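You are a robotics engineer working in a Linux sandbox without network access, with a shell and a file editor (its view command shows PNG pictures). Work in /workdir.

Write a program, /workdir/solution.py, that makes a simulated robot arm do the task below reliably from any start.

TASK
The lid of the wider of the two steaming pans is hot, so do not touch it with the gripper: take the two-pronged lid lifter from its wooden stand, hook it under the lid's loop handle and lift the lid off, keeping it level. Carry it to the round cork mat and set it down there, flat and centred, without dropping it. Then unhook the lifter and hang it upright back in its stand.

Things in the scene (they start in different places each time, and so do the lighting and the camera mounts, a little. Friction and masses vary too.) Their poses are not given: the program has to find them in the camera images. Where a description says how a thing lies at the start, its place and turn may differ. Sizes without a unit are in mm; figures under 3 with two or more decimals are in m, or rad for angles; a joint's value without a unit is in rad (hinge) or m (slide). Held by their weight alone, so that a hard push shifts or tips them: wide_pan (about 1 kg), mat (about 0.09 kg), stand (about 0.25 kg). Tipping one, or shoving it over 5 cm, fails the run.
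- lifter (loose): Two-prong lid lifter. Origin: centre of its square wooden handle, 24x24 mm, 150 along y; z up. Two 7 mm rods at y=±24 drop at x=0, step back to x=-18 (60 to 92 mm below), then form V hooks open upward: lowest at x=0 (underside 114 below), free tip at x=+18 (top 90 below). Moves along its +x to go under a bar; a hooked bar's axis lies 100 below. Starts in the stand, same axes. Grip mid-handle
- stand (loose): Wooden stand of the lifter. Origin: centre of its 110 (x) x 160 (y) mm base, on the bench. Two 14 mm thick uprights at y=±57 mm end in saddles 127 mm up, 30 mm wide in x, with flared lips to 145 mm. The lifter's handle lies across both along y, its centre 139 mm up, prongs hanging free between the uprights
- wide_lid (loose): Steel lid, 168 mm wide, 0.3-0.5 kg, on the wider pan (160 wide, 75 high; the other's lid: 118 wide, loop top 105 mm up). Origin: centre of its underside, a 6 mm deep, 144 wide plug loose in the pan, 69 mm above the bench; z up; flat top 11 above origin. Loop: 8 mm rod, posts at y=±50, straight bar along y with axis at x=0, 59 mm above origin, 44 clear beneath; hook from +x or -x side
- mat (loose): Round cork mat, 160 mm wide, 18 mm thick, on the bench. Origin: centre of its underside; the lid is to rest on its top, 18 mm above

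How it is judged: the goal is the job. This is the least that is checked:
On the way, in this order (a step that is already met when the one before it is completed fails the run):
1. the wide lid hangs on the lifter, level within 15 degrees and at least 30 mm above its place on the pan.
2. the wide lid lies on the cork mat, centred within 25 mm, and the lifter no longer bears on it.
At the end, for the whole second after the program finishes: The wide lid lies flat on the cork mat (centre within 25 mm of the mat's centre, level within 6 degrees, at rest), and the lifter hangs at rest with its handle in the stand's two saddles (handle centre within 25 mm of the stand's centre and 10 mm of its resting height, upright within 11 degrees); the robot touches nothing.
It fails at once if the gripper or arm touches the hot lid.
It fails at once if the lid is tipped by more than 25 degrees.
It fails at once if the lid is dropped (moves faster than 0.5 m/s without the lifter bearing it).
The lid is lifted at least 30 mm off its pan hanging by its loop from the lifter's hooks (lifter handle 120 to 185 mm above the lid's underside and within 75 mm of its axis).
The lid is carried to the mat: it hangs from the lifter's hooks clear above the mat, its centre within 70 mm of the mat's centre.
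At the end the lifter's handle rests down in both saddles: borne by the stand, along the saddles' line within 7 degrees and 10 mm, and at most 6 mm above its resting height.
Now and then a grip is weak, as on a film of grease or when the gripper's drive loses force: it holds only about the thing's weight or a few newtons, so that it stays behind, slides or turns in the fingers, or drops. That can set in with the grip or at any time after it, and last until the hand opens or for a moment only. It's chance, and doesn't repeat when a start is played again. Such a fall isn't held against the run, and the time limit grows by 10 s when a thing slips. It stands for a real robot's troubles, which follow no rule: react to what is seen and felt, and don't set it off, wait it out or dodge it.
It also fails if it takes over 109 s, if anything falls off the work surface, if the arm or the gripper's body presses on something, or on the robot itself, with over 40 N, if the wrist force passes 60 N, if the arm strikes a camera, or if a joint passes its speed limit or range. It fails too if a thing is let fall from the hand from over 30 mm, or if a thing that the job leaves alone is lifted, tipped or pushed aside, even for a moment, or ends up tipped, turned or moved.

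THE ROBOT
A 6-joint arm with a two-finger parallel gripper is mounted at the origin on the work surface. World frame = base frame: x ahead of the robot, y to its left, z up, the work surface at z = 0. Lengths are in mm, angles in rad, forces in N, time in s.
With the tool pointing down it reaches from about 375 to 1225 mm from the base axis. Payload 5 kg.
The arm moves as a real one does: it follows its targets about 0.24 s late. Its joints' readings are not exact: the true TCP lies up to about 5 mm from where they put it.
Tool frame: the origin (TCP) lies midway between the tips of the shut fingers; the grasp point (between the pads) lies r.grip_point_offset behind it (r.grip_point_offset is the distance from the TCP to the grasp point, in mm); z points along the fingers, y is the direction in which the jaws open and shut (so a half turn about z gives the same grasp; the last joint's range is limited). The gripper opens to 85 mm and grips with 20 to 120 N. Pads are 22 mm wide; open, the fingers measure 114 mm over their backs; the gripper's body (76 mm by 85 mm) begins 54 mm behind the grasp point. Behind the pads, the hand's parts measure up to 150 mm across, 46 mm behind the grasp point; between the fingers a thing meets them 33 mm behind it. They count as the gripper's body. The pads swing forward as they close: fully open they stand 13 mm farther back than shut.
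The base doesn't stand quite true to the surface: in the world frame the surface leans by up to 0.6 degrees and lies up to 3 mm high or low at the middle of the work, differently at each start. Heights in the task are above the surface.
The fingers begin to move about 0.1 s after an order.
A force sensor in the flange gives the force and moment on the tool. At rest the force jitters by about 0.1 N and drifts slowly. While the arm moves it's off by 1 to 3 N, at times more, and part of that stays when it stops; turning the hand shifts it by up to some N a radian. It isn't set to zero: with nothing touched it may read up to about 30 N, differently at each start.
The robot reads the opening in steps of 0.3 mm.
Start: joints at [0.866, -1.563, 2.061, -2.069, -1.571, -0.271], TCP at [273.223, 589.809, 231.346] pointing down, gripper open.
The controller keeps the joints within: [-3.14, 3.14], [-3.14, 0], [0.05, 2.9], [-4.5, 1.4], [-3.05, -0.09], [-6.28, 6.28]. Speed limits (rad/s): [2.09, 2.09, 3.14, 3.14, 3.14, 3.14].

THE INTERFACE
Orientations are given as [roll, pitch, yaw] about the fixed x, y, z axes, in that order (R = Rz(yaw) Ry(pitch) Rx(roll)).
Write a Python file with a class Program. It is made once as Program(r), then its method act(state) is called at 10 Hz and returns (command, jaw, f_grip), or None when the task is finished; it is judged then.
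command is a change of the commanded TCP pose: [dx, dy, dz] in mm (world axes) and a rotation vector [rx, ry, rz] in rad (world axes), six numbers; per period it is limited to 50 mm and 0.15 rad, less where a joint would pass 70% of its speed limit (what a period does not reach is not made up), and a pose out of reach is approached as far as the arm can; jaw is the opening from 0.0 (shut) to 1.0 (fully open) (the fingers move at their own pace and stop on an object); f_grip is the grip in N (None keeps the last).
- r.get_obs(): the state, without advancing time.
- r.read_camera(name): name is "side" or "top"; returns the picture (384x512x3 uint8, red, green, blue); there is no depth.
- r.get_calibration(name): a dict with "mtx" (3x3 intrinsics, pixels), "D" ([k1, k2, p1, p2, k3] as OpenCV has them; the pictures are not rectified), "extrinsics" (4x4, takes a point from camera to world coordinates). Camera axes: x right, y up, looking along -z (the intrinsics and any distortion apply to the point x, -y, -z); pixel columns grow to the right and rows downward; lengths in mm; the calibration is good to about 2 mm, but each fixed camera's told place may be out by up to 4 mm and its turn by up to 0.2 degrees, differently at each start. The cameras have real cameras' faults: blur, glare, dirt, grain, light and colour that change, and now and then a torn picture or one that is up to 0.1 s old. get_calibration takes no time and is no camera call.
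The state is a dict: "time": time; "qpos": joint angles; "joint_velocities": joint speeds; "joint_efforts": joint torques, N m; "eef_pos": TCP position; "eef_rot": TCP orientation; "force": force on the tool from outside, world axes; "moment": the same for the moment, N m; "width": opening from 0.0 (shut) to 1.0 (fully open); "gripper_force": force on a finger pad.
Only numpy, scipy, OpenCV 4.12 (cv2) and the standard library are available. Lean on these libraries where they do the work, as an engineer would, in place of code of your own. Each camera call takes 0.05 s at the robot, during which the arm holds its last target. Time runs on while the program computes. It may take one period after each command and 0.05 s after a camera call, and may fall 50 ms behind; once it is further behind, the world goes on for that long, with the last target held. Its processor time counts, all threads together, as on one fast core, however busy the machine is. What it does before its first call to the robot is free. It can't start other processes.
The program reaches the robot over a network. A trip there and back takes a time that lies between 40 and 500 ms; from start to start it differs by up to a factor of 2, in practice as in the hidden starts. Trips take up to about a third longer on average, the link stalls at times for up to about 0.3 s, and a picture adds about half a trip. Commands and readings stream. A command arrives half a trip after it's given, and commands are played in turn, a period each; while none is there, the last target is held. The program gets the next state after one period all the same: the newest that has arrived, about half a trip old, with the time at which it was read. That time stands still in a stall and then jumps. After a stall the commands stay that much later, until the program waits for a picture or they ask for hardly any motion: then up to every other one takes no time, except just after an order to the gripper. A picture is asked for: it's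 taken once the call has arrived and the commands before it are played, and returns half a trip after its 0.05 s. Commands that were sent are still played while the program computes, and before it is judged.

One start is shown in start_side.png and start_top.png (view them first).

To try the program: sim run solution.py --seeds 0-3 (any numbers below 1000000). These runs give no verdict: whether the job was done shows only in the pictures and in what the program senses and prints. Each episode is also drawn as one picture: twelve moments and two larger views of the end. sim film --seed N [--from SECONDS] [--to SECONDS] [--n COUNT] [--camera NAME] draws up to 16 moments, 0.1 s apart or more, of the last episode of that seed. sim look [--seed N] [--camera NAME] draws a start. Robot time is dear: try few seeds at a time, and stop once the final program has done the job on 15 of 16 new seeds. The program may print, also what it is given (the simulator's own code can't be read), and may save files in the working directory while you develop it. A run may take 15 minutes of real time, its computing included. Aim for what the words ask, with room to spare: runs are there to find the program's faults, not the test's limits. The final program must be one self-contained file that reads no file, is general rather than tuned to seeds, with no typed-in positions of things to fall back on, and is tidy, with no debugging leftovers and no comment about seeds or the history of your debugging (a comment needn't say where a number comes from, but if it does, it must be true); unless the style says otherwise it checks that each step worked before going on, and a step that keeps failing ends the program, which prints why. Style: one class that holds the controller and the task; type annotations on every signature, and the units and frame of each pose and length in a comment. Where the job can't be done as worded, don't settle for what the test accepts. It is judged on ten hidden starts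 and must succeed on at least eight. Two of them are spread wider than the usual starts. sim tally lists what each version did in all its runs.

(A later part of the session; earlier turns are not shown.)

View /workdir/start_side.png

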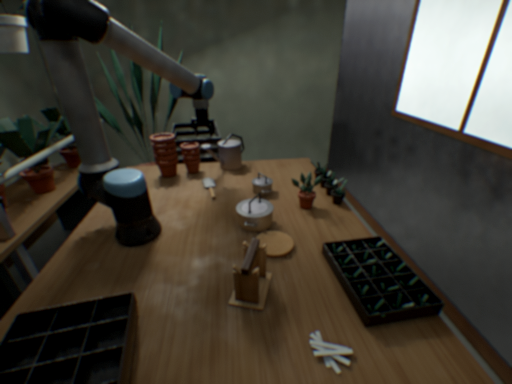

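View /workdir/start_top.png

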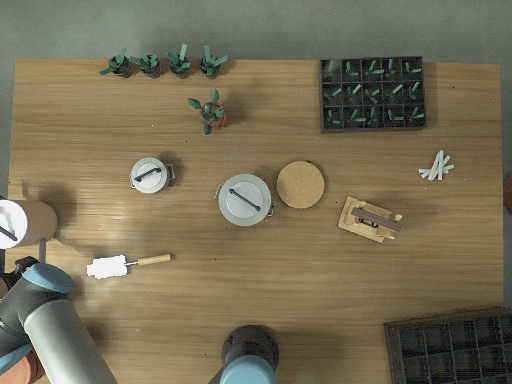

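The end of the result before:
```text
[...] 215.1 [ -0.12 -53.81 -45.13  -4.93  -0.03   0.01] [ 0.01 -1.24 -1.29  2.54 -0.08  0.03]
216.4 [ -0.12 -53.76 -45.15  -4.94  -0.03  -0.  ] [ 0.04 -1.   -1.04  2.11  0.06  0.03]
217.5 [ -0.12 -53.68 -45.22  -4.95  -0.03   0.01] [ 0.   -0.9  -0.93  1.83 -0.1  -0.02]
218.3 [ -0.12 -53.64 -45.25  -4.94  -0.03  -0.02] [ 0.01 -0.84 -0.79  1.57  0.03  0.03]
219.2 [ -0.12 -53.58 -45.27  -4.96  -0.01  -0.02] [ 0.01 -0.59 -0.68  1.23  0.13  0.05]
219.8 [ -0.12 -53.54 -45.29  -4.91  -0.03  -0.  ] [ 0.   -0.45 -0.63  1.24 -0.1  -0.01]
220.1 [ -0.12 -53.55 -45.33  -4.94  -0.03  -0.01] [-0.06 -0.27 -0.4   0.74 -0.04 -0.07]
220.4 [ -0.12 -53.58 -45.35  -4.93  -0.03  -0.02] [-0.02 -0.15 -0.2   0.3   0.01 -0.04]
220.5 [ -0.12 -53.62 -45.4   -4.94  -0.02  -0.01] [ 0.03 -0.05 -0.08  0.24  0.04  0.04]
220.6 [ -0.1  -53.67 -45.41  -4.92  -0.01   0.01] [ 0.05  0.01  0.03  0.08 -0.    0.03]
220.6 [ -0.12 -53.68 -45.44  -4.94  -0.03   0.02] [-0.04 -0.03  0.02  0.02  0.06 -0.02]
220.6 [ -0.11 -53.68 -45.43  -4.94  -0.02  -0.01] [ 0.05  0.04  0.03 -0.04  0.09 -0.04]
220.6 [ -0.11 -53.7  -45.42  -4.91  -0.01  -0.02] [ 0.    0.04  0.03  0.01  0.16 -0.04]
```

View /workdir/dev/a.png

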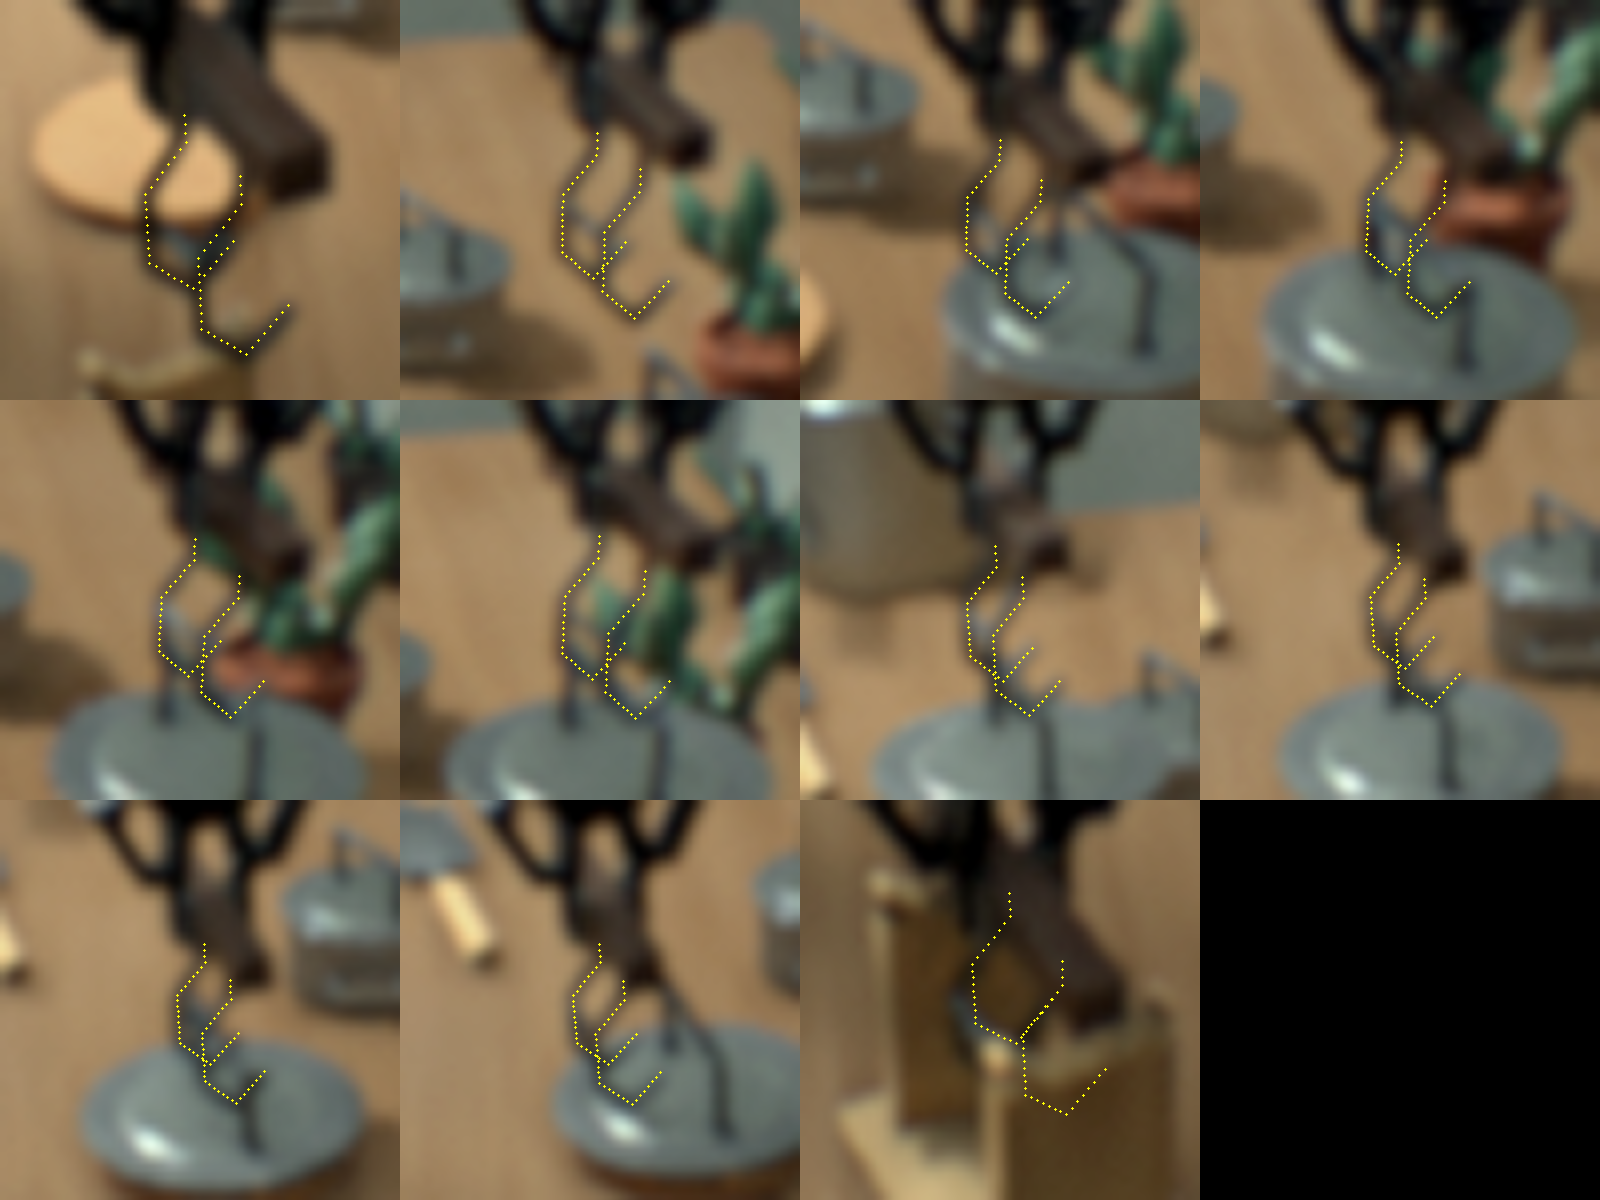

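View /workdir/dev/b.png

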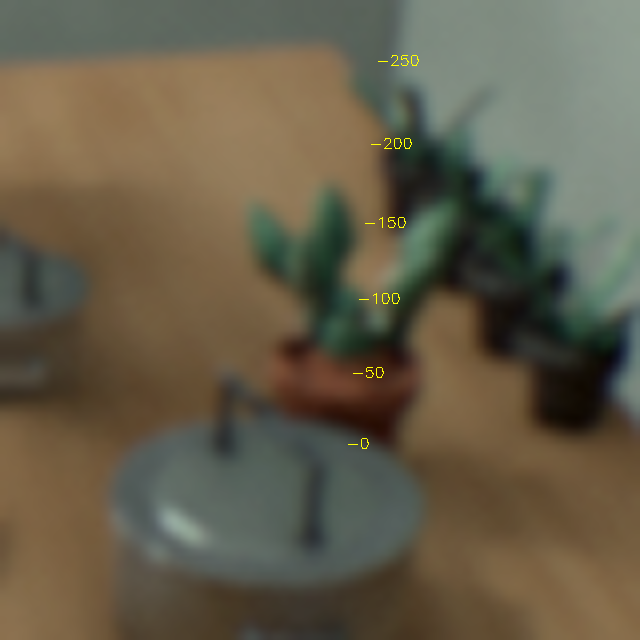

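```bash
cd /workdir; cat > solution.py <<'E'
"""Move a hot lid from its pan to a cork mat with a two-pronged lifter.

Lengths are in mm, angles in rad, forces in N, times in s. A pose is a 4x4 matrix that takes
points from a thing's own frame to the world (= base) frame, unless its comment names another.
"""
from typing import Any, Callable, Generator, Optional, Sequence

import cv2
import numpy as np
from scipy import ndimage, optimize
from scipy.spatial.transform import Rotation

cv2.setNumThreads(1)

Array = np.ndarray
Steps = Generator[Array, None, Any]  # yields one command a period

PERIOD = 0.1  # s

# Lifter frame, mm: half sizes of the handle, and the axis of a prong as (x, z) corners.
HANDLE = np.array([12.0, 75.0, 12.0])
PRONG = np.array([(0, -30), (0, -42), (-18, -60), (-18, -92), (0, -110.5), (18, -93.5)])
PRONG_Y = 24.0
# Lid frame, mm: rim, loop, and heights of the lifter's origin while it is at the loop.
LID_RADIUS, RIM_Z, BAR_Z, POST_Y = 84.0, 8.0, 59.0, 50.0
STANDING_Z = 125.0  # hooks stand on the lid
PASSING_Z = 135.0  # hooks midway between lid and bar
BEARING_Z = 159.0  # bar lies in the hooks
STANDOFF = 45.0  # along -x, hooks clear of the bar
# Heights above the bench, mm.
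PAN_SEAT, MAT_TOP, SADDLED_Z = 69.0, 18.0, 139.0
SMALL_PAN_TOP, STAND_TOP, PLANT_TOP = 105.0, 145.0, 170.0
TRAVEL_Z = 290.0  # lifter's origin, hooks above stand and lids
PARK_Z = 320.0  # TCP
MAT_RADIUS = 80.0  # mm

GRIP_DEPTH = 5.0  # mm, handle's centre behind the grasp point
GRIP_FORCE = 30.0  # N
JAW_SPAN = 85.0  # mm, fully open
WRIST_LEVER = 0.12  # m, from the axis of joint 4 to that of a tool pointing down
MIN_LID_WEIGHT = 2.2  # N, well under the lightest lid's
CELL = 3.0  # mm, grid of the plan views
HANDLE_LOOK = np.float32([-1, 0, 2])  # feature weights: the handle is darker and redder than wood


class Program:
    """Finds the things, runs the job as a generator of commands and checks each step."""

    def __init__(self, r: Any) -> None:
        self.r = r
        # World (x, y) of each cell of a plan view, mm, and which of them the arm reaches.
        self.grid = np.stack(np.meshgrid(np.arange(150, 1100, CELL), np.arange(-750, 750, CELL),
                                         indexing="ij"), -1)
        self.reachable = np.linalg.norm(self.grid, axis=-1) > 330
        self.cameras = {name: r.get_calibration(name) for name in ("top", "side")}
        self.prongs = np.concatenate([self._polyline(np.insert(PRONG, 1, y, axis=1))
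                                      for y in (-PRONG_Y, PRONG_Y)])  # lifter frame, mm
        # TCP pose in the lifter frame: as planned, and as last seen.
        self.planned_grip = self._pose((0, 0, -r.grip_point_offset - GRIP_DEPTH),
                                       yaw=np.pi / 2, roll=np.pi)
        self.grip = self.planned_grip
        self.state = r.get_obs()
        self.target = self._tcp()  # commanded TCP pose
        self.home = self._tcp()  # TCP pose from which the arm hides nothing
        self.home[2, 3] = PARK_Z
        self.opening = JAW_SPAN  # mm, commanded
        self.force = GRIP_FORCE
        self.holding = False
        self.script = self._job()

    def act(self, state: dict) -> Optional[tuple[Array, float, float]]:
        self.state = state
        command = next(self.script, None)
        return None if command is None else (command, self.opening / JAW_SPAN, self.force)

    # ---------------------------------------------------------------- the job

    def _job(self) -> Steps:
        try:
            self._survey()
            for _ in range(4):
                try:
                    yield from self._take_lifter()
                    if not self._lid_is_placed():
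                        yield from self._hook_lid()
                        yield from self._carry_lid()
                    yield from self._hang_lifter()
                except RuntimeError as setback:
                    print(f"{self.state['time']:.1f} s: {setback}")
                    if self.holding:
                        yield from self._hang_lifter()
                yield from self._park()
                self._survey()
                if self._lid_is_placed():
                    print("Done: the lid lies on the mat and the lifter hangs in its stand.")
                    return
        except RuntimeError as reason:
            print(f"Giving up: {reason}")

    def _lid_is_placed(self) -> bool:
        return bool(np.linalg.norm(self.lid[:2, 3] - self.mat[:2, 3]) < 18)

    def _take_lifter(self) -> Steps:
        """Grip the handle in the stand and lift it out."""
        self.grip, self.opening = self.planned_grip, 60.0
        yield from self._rise(PARK_Z)
        yield from self._move_lifter(self._at_height(self.saddled, TRAVEL_Z - 40), 500)
        if (yield from self._move_lifter(self.saddled, 130, stop=self._bump(10))):
            raise RuntimeError("the hand met something on its way to the handle")
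        yield from self._close()
        yield from self._move_lifter(self._at_height(self.saddled, TRAVEL_Z), 150)
        yield from self._check_grip()

    def _hook_lid(self) -> Steps:
        """Pass the hooks under the bar and raise the lid just off its seat."""
        lifter = self.target @ np.linalg.inv(self.grip)
        if self.lid[:3, 0] @ lifter[:3, 0] < 0:
            self.lid = self.lid @ self._pose(yaw=np.pi)
        outside = self.lid @ self._pose((-STANDOFF, 0, PASSING_Z))
        yield from self._move_lifter(self._at_height(outside, TRAVEL_Z), 300)
        yield from self._check_grip()
        yield from self._lower(outside)
        for _ in range(3):
            passing = self.lid @ self._pose((0, 0, PASSING_Z))
            yield from self._move_lifter(passing, 50, stop=self._bump(6))
            self.tare = yield from self._weigh()
            yield from self._move_lifter(self.lid @ self._pose((0, 0, BEARING_Z + 12)), 35)
            self.lid_weight = (yield from self._weigh()) - self.tare
            if self.lid_weight > MIN_LID_WEIGHT:
                return
            print(f"{self.state['time']:.1f} s: the lid did not come up; gripping anew")
            yield from self._regrip(self.lid @ self._pose((0, 0, STANDING_Z)))
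        yield from self._unhook(self.lid)
        raise RuntimeError("the hooks did not lift the lid")

    def _regrip(self, standing: Array) -> Steps:
        """Stand the lifter on the lid at this pose, between loosened fingers, and grip again."""
        yield from self._move_lifter(standing @ self._pose((0, 0, 24)), 40)
        self.holding, self.opening = False, 36.0
        yield from self._wait(4)
        self.grip = self.grip.copy()
        self.grip[2, 3] = self.planned_grip[2, 3]
        yield from self._move_lifter(standing, 50)
        yield from self._close()

    def _carry_lid(self) -> Steps:
        """Carry the hooked lid to the mat, lower it until its weight is gone, and unhook."""
        placed = self.lid.copy()
        placed[:3, 3] = self.mat[:3, 3] + (0, 0, MAT_TOP)
        height = self._clear_height(self.lid[:2, 3], placed[:2, 3]) + BEARING_Z
        yield from self._move_lifter(self._at_height(self.lid, height), 120)
        yield from self._move_lifter(self._at_height(placed, height), 250, acceleration=450)
        yield from self._move_lifter(placed @ self._pose((0, 0, BEARING_Z + 25)), 120)
        yield from self._settle()
        relief = self.tare + self.lid_weight / 2
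        landed = yield from self._move_lifter(placed @ self._pose((0, 0, PASSING_Z)), 30,
                                              stop=lambda: self._load() < relief)
        if not landed:
            raise RuntimeError("the lid did not come to rest on the mat")
        placed[2, 3] = (self._tcp() @ np.linalg.inv(self.grip))[2, 3] - BEARING_Z + 1
        yield from self._unhook(placed)

    def _unhook(self, lid: Array) -> Steps:
        """Back the hooks out from under the bar of a lid at this pose, and rise."""
        yield from self._move_lifter(lid @ self._pose((0, 0, PASSING_Z)), 40)
        yield from self._move_lifter(lid @ self._pose((-STANDOFF, 0, PASSING_Z)), 60)
        yield from self._settle()
        yield from self._rise(TRAVEL_Z + self.grip[2, 3])

    def _hang_lifter(self) -> Steps:
        """Lay the handle in the saddles and let go."""
        yield from self._rise(TRAVEL_Z + self.grip[2, 3])
        yield from self._move_lifter(self._at_height(self.saddled, TRAVEL_Z), 300)
        yield from self._check_grip()
        yield from self._lower(self.saddled @ self._pose((0, 0, 2)))
        self.holding, self.opening = False, 60.0
        yield from self._wait(5)

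    def _park(self) -> Steps:
        yield from self._rise(PARK_Z)
        yield from self._move(self.home, 550)
        yield from self._settle()

    def _close(self) -> Steps:
        yield from self._settle()
        self.opening = 0.0
        for _ in range(20):
            yield np.zeros(6)
            if self._width() < 27:
                break
        yield from self._wait(2)
        if not 19 < self._width() < 27:
            raise RuntimeError("the fingers did not close on the handle")
        self.holding = True

    def _check_grip(self) -> Steps:
        yield from self._settle()
        picture = self._picture("side", 1)
        lifter = self._tcp() @ np.linalg.inv(self.planned_grip)
        fits = [self._find_prongs(picture, lifter @ self._pose(yaw=yaw)) for yaw in (0, np.pi)]
        print(fits)

    def _clear_height(self, start: Array, end: Array) -> float:
        """Height (mm) at which the lid's underside clears all between two world (x, y), mm."""
        path = np.array([self._on_arc(start, end, s) for s in np.linspace(0, 1, 20)])
        top = SMALL_PAN_TOP
        outline = self._place(self.saddled, self._polyline(np.array(
            [(-35, -65, 0), (35, -65, 0), (35, 65, 0), (-35, 65, 0), (-35, -65, 0)])))
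        for points, height in ((outline[:, :2], STAND_TOP), (self.leaves, PLANT_TOP)):
            if (np.linalg.norm(path[:, None] - points, axis=-1) < LID_RADIUS + 25).any():
                top = height
        return top + 22

    # ---------------------------------------------------------------- motion and touch

    def _tcp(self) -> Array:
        """Measured TCP pose."""
        roll, pitch, yaw = self.state["eef_rot"]
        return self._pose(self.state["eef_pos"], yaw, pitch, roll)

    def _width(self) -> float:
        """Measured opening, mm."""
        return self.state["width"] * JAW_SPAN

    def _load(self) -> float:
        """Weight (N, not zeroed) on a tool pointing down; steadier than the flange sensor."""
        return -self.state["joint_efforts"][3] / WRIST_LEVER

    def _weigh(self) -> Steps:
        yield from self._settle()
        loads = []
        for _ in range(3):
            yield from self._wait(1)
            loads.append(self._load())
        return float(np.median(loads))

    def _bump(self, limit: float) -> Callable[[], bool]:
        """A test of whether the flange force has changed by more than limit (N) since now."""
        zero = self.state["force"].copy()
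        return lambda: np.linalg.norm(self.state["force"] - zero) > limit

    def _command(self, pose: Array) -> Steps:
        """Command a TCP pose for one period, and notice if the lifter has left the hand."""
        turn = Rotation.from_matrix(pose[:3, :3] @ self.target[:3, :3].T).as_rotvec()
        command = np.r_[pose[:3, 3] - self.target[:3, 3], turn]
        self.target = pose
        yield command
        if self.holding and self._width() < 15:
            self.holding = False
            raise RuntimeError("the lifter slipped out of the hand")

    def _wait(self, periods: int) -> Steps:
        for _ in range(periods):
            yield from self._command(self.target)

    def _settle(self) -> Steps:
        """Wait until the arm has caught up; if it stops short, take that as the target."""
        for _ in range(25):
            error = np.linalg.norm(self.state["eef_pos"] - self.target[:3, 3])
            if error < 1.5 and np.abs(self.state["joint_velocities"]).max() < 0.015:
                return
            yield from self._wait(1)

    def _move(self, goal: Array, speed: float, acceleration: float = 800,
              stop: Optional[Callable[[], bool]] = None) -> Steps:
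        """Take the TCP to a pose within speed (mm/s) and acceleration (mm/s^2).

        Returns True if stop() ended the move: the target is then back where that was sensed.
        """
        start = self.target
        turn = Rotation.from_matrix(goal[:3, :3] @ start[:3, :3].T).as_rotvec()
        length = max(np.linalg.norm(goal[:3, 3] - start[:3, 3]), 300 * np.linalg.norm(turn), 1e-3)
        ramp = min(speed / acceleration, np.sqrt(length / acceleration))  # s
        duration = ramp + length / (acceleration * ramp)
        times = np.linspace(0, duration, 2 * int(np.ceil(duration / PERIOD)) + 1)[1::2]
        speeds = np.minimum(np.minimum(times, duration - times), ramp)
        for share in np.cumsum(speeds) / speeds.sum():
            pose = np.eye(4)
            pose[:3, :3] = Rotation.from_rotvec(turn * share).as_matrix() @ start[:3, :3]
            pose[:2, 3] = self._on_arc(start[:2, 3], goal[:2, 3], share)
            pose[2, 3] = start[2, 3] + share * (goal[2, 3] - start[2, 3])
            yield from self._command(pose)
            if stop and stop():
                break
        if not stop:
            return False
        for _ in range(15):
            if stop():
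                sensed = self.state
                yield from self._command(self._tcp())
                self.state = sensed
                return True
            if np.linalg.norm(self.state["eef_pos"] - goal[:3, 3]) < 1.5:
                break
            yield from self._wait(1)
        return False

    def _move_lifter(self, pose: Array, speed: float, acceleration: float = 800,
                     stop: Optional[Callable[[], bool]] = None) -> Steps:
        """As _move, for the pose of the lifter (or of where it would be in the hand)."""
        return (yield from self._move(pose @ self.grip, speed, acceleration, stop))

    def _lower(self, pose: Array) -> Steps:
        """Lower the lifter to a pose, slowly at the end; returns True if it touched first."""
        bump = self._bump(6)
        yield from self._move_lifter(self._at_height(pose, pose[2, 3] + 12), 130)
        return (yield from self._move_lifter(pose, 15, stop=bump))

    def _rise(self, height: float) -> Steps:
        """Raise the TCP to at least this world z, mm."""
        if self.target[2, 3] < height - 1:
            yield from self._move(self._at_height(self.target, height), 200)

    # ---------------------------------------------------------------- geometry

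    @staticmethod
    def _pose(position: Sequence[float] = (0, 0, 0), yaw: float = 0.0, pitch: float = 0.0,
              roll: float = 0.0) -> Array:
        pose = np.eye(4)
        pose[:3, :3] = Rotation.from_euler("xyz", (roll, pitch, yaw)).as_matrix()
        pose[:3, 3] = position
        return pose

    @staticmethod
    def _at_height(pose: Array, z: float) -> Array:
        """The same pose at another world z, mm."""
        pose = pose.copy()
        pose[2, 3] = z
        return pose

    @staticmethod
    def _place(pose: Array, points: Array) -> Array:
        """Points (mm) of a thing's frame, in the frame that its pose is given in."""
        return points @ pose[:3, :3].T + pose[:3, 3]

    @staticmethod
    def _polyline(corners: Array) -> Array:
        """Points about 4 mm apart along a line through corners (mm, any frame)."""
        return np.concatenate([np.linspace(a, b, round(np.linalg.norm(b - a) / 4), endpoint=False)
                               for a, b in zip(corners, corners[1:])])

    @staticmethod
    def _on_arc(start: Array, end: Array, share: float) -> Array:
        """World (x, y), mm, part of the way along a path that swings round the base."""
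        a, b = complex(*start), complex(*end)
        point = a * (b / a) ** share
        return np.array([point.real, point.imag])

    # ---------------------------------------------------------------- vision

    def _picture(self, camera: str, frames: int) -> Array:
        """Median of some frames as log features: brightness, warmth (R/B), redness (RB/G^2)."""
        image = np.median([self.r.read_camera(camera) for _ in range(frames)], 0).astype(np.uint8)
        smooth = cv2.medianBlur(image, 3)
        dead = cv2.absdiff(image, smooth).max(2, keepdims=True) > 70
        image = np.where(dead, smooth, image).astype(np.float32)
        red, green, blue = cv2.split(np.log(cv2.GaussianBlur(image, (0, 0), 0.6) + 15))
        return np.dstack([(red + green + blue) / 3, red - blue, red + blue - 2 * green])

    def _project(self, camera: str, points: Array) -> Array:
        """Pixels (column, row) of world points, mm."""
        calibration = self.cameras[camera]
        pose, matrix = calibration["extrinsics"], calibration["mtx"]
        k1, k2, p1, p2, k3 = calibration["D"]
        local = (points - pose[:3, 3]) @ pose[:3, :3]
        x, y = -local[..., 0] / local[..., 2], local[..., 1] / local[..., 2]
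        rr = x * x + y * y
        gain = 1 + rr * (k1 + rr * (k2 + rr * k3))
        return np.stack([x * gain + 2 * p1 * x * y + p2 * (rr + 2 * x * x),
                         y * gain + 2 * p2 * x * y + p1 * (rr + 2 * y * y)],
                        -1) * np.diag(matrix)[:2] + matrix[:2, 2]

    @staticmethod
    def _sample(picture: Array, pixels: Array) -> Array:
        """A picture's values at an array of pixels."""
        rows = pixels.reshape(-1, *pixels.shape[-2:]).astype(np.float32)
        values = cv2.remap(picture, rows, None, cv2.INTER_LINEAR, borderMode=cv2.BORDER_REPLICATE)
        return values.reshape(pixels.shape[:-1] + picture.shape[2:])

    def _plan_view(self, picture: Array, z: float) -> Array:
        """The top picture on the grid, as if all lay at this world z, mm."""
        return self._sample(picture, self._project("top", np.insert(self.grid, 2, z, axis=-1)))

    def _peaks(self, score: Array, allowed: Array, count: int) -> list[tuple[int, int]]:
        """Cells of the highest local maxima of a score on the grid."""
        score = np.where(allowed, score, -np.inf)
        rows, columns = np.nonzero((score == ndimage.maximum_filter(score, 15)) & allowed)
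        best = np.argsort(-score[rows, columns])[:count]
        return list(zip(rows[best], columns[best]))

    @staticmethod
    def _climb(score: Callable[[Array], float], start: Array, step: float) -> tuple[Array, float]:
        """The nearest maximum of a score, and its value."""
        simplex = np.vstack([start, start + step * np.eye(len(start))])
        fit = optimize.minimize(lambda x: -score(x), start, method="Nelder-Mead", options={
            "initial_simplex": simplex, "xatol": 0.1, "fatol": 1e-3, "maxfev": 50 * len(start)})
        return fit.x, -fit.fun

    @staticmethod
    def _soften(contrast: Array, scale: float) -> Array:
        """Contrast squeezed into -1..1, so that one strong edge does not outvote many."""
        return contrast / (np.abs(contrast) + scale)

    @staticmethod
    def _dark_lines(picture: Array) -> Array:
        """How much darker than its surroundings each pixel of a thin line is."""
        return cv2.morphologyEx(picture[..., 0], cv2.MORPH_BLACKHAT,
                                cv2.getStructuringElement(cv2.MORPH_ELLIPSE, (7, 7)))

    def _box_contrast(self, picture: Array, camera: str, pose: Array, half: Array) -> Array:
        """Inside minus outside on stretches of the outline of a box (half sizes in mm)."""
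        corners = (2 * np.indices((2, 2, 2)).reshape(3, -1).T - 1) * half
        pixels = self._project(camera, self._place(pose, corners))
        hull = pixels[cv2.convexHull(pixels.astype(np.float32), returnPoints=False).ravel()]
        sides = np.roll(hull, -1, axis=0) - hull
        lengths = np.linalg.norm(sides, axis=1)
        ends = np.cumsum(lengths)
        along = (np.arange(96) + 0.5) / 96 * ends[-1]
        side = np.searchsorted(ends, along)
        tangents = (sides / lengths[:, None])[side]
        outline = hull[side] + tangents * (along - (ends - lengths)[side])[:, None]
        inward = tangents[:, ::-1] * (-1, 1)
        inside, outside = self._sample(picture, np.stack([outline + inward, outline - inward]))
        return (inside - outside).reshape(24, 4, 3).mean(1)

    def _rim_contrast(self, picture: Array, camera: str, centre: Array, radius: float) -> Array:
        """Inside minus outside on stretches of a level circle (world centre and radius in mm)."""
        angles = np.linspace(0, 2 * np.pi, 72, endpoint=False)
        rim = self._project(camera, centre + radius * np.c_[np.cos(angles), np.sin(angles),
                                                            np.zeros(72)])
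        inward = (np.roll(rim, -1, axis=0) - np.roll(rim, 1, axis=0))[:, ::-1] * (1, -1)
        inward /= np.linalg.norm(inward, axis=1, keepdims=True)
        inside, outside = self._sample(picture, np.stack([rim + inward, rim - inward]))
        return (inside - outside).reshape(24, 3, 3).mean(1)

    def _steel_edge(self, contrast: Array) -> Array:
        return self._soften(-contrast[..., 1], 0.15)

    def _any_edge(self, contrast: Array) -> Array:
        return self._soften(np.hypot(contrast[..., 0], contrast[..., 1] / 2), 0.08)

    def _find_disc(self, picture: Array, radius: float, z: float, allowed: Array,
                   evidence: Callable[[Array], Array]) -> tuple[Array, float]:
        """World (x, y), mm, and score of the best circle of a radius at height z, both mm."""
        margin, (rows, columns) = int(radius / CELL) + 3, allowed.shape
        plan = cv2.copyMakeBorder(cv2.blur(self._plan_view(picture, z), (2, 2)), *[margin] * 4,
                                  cv2.BORDER_REPLICATE)

        def shifted(angle: float, distance: float) -> Array:
            i, j = (margin + round(distance / CELL * f(angle)) for f in (np.cos, np.sin))
            return plan[i:i + rows:2, j:j + columns:2]

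        stretches = np.linspace(0, 2 * np.pi, 72, endpoint=False).reshape(24, 3)
        votes = sum(evidence(sum(shifted(a, radius - 4) - shifted(a, radius + 4) for a in s) / 3)
                    for s in stretches)
        fits = [self._climb(
            lambda xy: evidence(self._rim_contrast(picture, "top", np.r_[xy, z], radius)).mean(),
            self.grid[cell], 3)
            for cell in self._peaks(cv2.resize(votes, (columns, rows)), allowed, 3)]
        return max(fits, key=lambda fit: fit[1])

    def _find_lid(self, picture: Array, z: float) -> Array:
        """Pose of the wide lid, given its world z (mm): centre from the rim, yaw from the bar."""
        centre, rim = self._find_disc(picture, LID_RADIUS, z + RIM_Z, self.reachable,
                                      self._steel_edge)
        strips = np.array([[(x, y, BAR_Z) for y in range(-45, 46, 5)] for x in (-9, 0, 9)])

        def darkness(fit: Array) -> float:  # fit: bar's offset along x, and POST_Y * yaw, mm
            pose = self._pose((*centre, z), fit[1] / POST_Y)
            pixels = self._project("top", self._place(pose, strips + (fit[0], 0, 0)))
            return float(self._sample(picture, pixels)[..., 0].mean(1) @ (0.5, -1, 0.5))

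        start = max((np.array([0, POST_Y * yaw]) for yaw in np.radians(range(-90, 90, 3))),
                    key=darkness)
        fit, bar = self._climb(darkness, start, 2)
        print("lid", centre, rim, fit, bar)
        if rim < 0.3 or bar < 0.08:
            raise RuntimeError("the wide lid is not to be seen")
        return self._pose((*centre, z), fit[1] / POST_Y)

    def _find_mat(self, picture: Array, allowed: Array) -> Array:
        """Pose of the mat."""
        centre, rim = self._find_disc(picture, MAT_RADIUS, MAT_TOP, allowed, self._any_edge)
        print("mat", centre, rim)
        if rim < 0.35:
            raise RuntimeError("the mat is not to be seen")
        return self._pose((*centre, 0))

    def _handle_candidates(self, picture: Array, z: float, allowed: Array) -> list[Array]:
        """Likely places of a level handle at world z, as world (x, y, 75 * yaw), mm."""
        plan = self._plan_view(picture, z) @ HANDLE_LOOK
        x, y = CELL * (np.indices((55, 55)) - 27)
        yaws, scores = np.radians(range(-90, 90, 6)), []
        for yaw in yaws:
            cos, sin = np.cos(yaw), np.sin(yaw)
            core = np.float32((np.abs(x * cos + y * sin) < 10) & (np.abs(y * cos - x * sin) < 72))
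            mean = cv2.filter2D(plan, -1, core / core.sum())
            flank = np.rint(25 / CELL * np.array([cos, sin])).astype(int)
            scores.append(mean - np.maximum(np.roll(mean, flank, (0, 1)),
                                            np.roll(mean, -flank, (0, 1))))
        scores = np.array(scores)
        return [np.r_[self.grid[i, j], HANDLE[1] * yaws[scores[:, i, j].argmax()]]
                for i, j in self._peaks(scores.max(0), allowed, 5)]

    def _handle_score(self, picture: Array, camera: str, pose: Array) -> float:
        contrast = self._box_contrast(picture, camera, pose, HANDLE)
        return float(self._soften(contrast @ HANDLE_LOOK, 0.25).mean())

    def _find_saddled(self, picture: Array, allowed: Array) -> Array:
        """Pose of the lifter in its stand: a handle with the stand's pale base below it."""
        def level(fit: Array, z: float) -> Array:
            return self._pose((fit[0], fit[1], z), fit[2] / HANDLE[1])

        def base(fit: Array) -> float:
            contrast = self._box_contrast(picture, "top", level(fit, 5), np.array([55, 80, 5]))
            return float(self._soften(contrast[:, 0], 0.08).mean())

        fits = []
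        for start in self._handle_candidates(picture, SADDLED_Z + 6, allowed):
            fit, score = self._climb(
                lambda f: self._handle_score(picture, "top", level(f, SADDLED_Z)), start, 3)
            below, pale = self._climb(base, fit, 2)
            fits.append((score + pale, score, pale, fit, below - fit))
        fits.sort(key=lambda fit: -fit[0])
        print("handle", fits[0], fits[1][:3])
        return level(fits[0][3], SADDLED_Z)

    def _side_offset(self, picture: Array) -> Array:
        """World (x, 0, z), mm, from the lid's pose to where the side camera shows it."""
        lines = self._soften(self._dark_lines(picture), 0.2)
        loop = self._place(self.lid, self._polyline(np.array(
            [(0, -POST_Y, 16), (0, -POST_Y, BAR_Z), (0, POST_Y, BAR_Z), (0, POST_Y, 16)])))

        def score(shift: Array) -> float:
            offset = np.insert(shift, 1, 0)
            rim = self._rim_contrast(picture, "side", self.lid[:3, 3] + offset + (0, 0, RIM_Z),
                                     LID_RADIUS)
            return float(self._steel_edge(rim).mean()
                         + self._sample(lines, self._project("side", loop + offset)).mean())

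        start = max(np.mgrid[-12:13:3, -12:13:3].reshape(2, -1).T, key=score)
        shift, match = self._climb(score, start, 2)
        print("side offset", shift, match)
        return np.insert(shift, 1, 0)

    def _find_prongs(self, picture: Array, lifter: Array) -> tuple[Array, float]:
        """World (x, 0, z), mm, from a lifter pose to the prongs in the side picture; score."""
        lines = self._soften(np.maximum(self._dark_lines(picture) - self.clutter, 0), 0.2)
        shifts = np.mgrid[-12:13, 0:1, -45:16].reshape(3, -1).T
        points = self._place(lifter, self.prongs) + self.side_offset + shifts[:, None]
        scores = self._sample(lines, self._project("side", points)).mean(1)
        return shifts[scores.argmax()], float(scores.max())

    def _survey(self) -> None:
        top, side = self._picture("top", 3), self._picture("side", 2)
        first = not hasattr(self, "mat")
        self.lid = self._find_lid(top, PAN_SEAT if first else MAT_TOP)
        plan = self._plan_view(top, self.lid[2, 3] + RIM_Z)
        on_lid = np.linalg.norm(self.grid - self.lid[:2, 3], axis=-1) < LID_RADIUS - 10
        steel, bench = np.median(plan[on_lid], 0), np.median(plan[self.reachable], 0)
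        warmth = cv2.blur((plan[..., 1] - steel[1]) / (bench[1] - steel[1]), (35, 35))
        wooden = self.reachable & (warmth > 0.55)
        if first:
            self.mat = self._find_mat(top, wooden)
            green = cv2.blur(self._plan_view(top, 130)[..., 2], (3, 3)) < bench[2] - 0.25
            self.leaves = self.grid[green]
            self.side_offset = self._side_offset(side)
        self.clutter = self._dark_lines(side)
        self.saddled = self._find_saddled(top, wooden)
E
cat > dev/off.py <<'E'
import sys,pickle,cv2,numpy as np,time,types
sys.path.insert(0,'.'); import solution
np.set_printoptions(precision=2,suppress=True,linewidth=200,legacy='1.25')
d=pickle.load(open('dev/g0.pkl','rb'))
def fake(cal,st,get):
    return types.SimpleNamespace(get_calibration=lambda n:cal[n],get_obs=lambda:st,grip_point_offset=18.7,read_camera=get)
if __name__=='__main__':
  ims=[]
  for s in range(int(sys.argv[1]),int(sys.argv[2])):
    rd=lambda c:cv2.imread(f'dev/looks/{c}_{s}.png')[...,::-1].copy()
    p=solution.Program(fake({c:d[c+'_cal'] for c in('top','side')},d['st'],rd)); t=time.time(); print('--',s); p._survey()
    im=cv2.resize(rd('top')[...,::-1],None,fx=2,fy=2)
    a=np.linspace(0,6.28,40); C=np.c_[np.cos(a),np.sin(a),0*a]
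    for P,col in((p._place(p.lid,C*84+[0,0,8]),(0,0,255)),(p._place(p.lid,np.array([[0,-50,59],[0,50,59]])),(0,0,255)),(p._place(p.mat,C*80+[0,0,18]),(255,0,0)),(p._place(p.saddled,np.array([[12,75,12],[12,-75,12],[-12,-75,12],[-12,75,12]])),(0,255,255))):
        cv2.polylines(im,[((p._project('top',P)+.5)*2*8-4).astype(np.int32)],True,col,1,cv2.LINE_AA,3)
    for q in p._project('top',np.insert(p.leaves,2,130,1)): im[min(767,int(q[1]*2)),min(1023,int(q[0]*2))]=(0,255,0)
    ims.append(cv2.resize(im[130:530,180:860],None,fx=.72,fy=.72,interpolation=cv2.INTER_AREA))
  print(time.time()-t)
  cv2.imwrite('dev/a.png',np.vstack([np.hstack(ims[i:i+4]) for i in range(0,len(ims),4)]))
E
python3 dev/off.py 0 40 | grep -v side; python3 -c "
import cv2; a=cv2.imread('dev/a.png'); h=len(a)//2; cv2.imwrite('dev/a.png',a[:h]); cv2.imwrite('dev/b.png',a[h:])"
```

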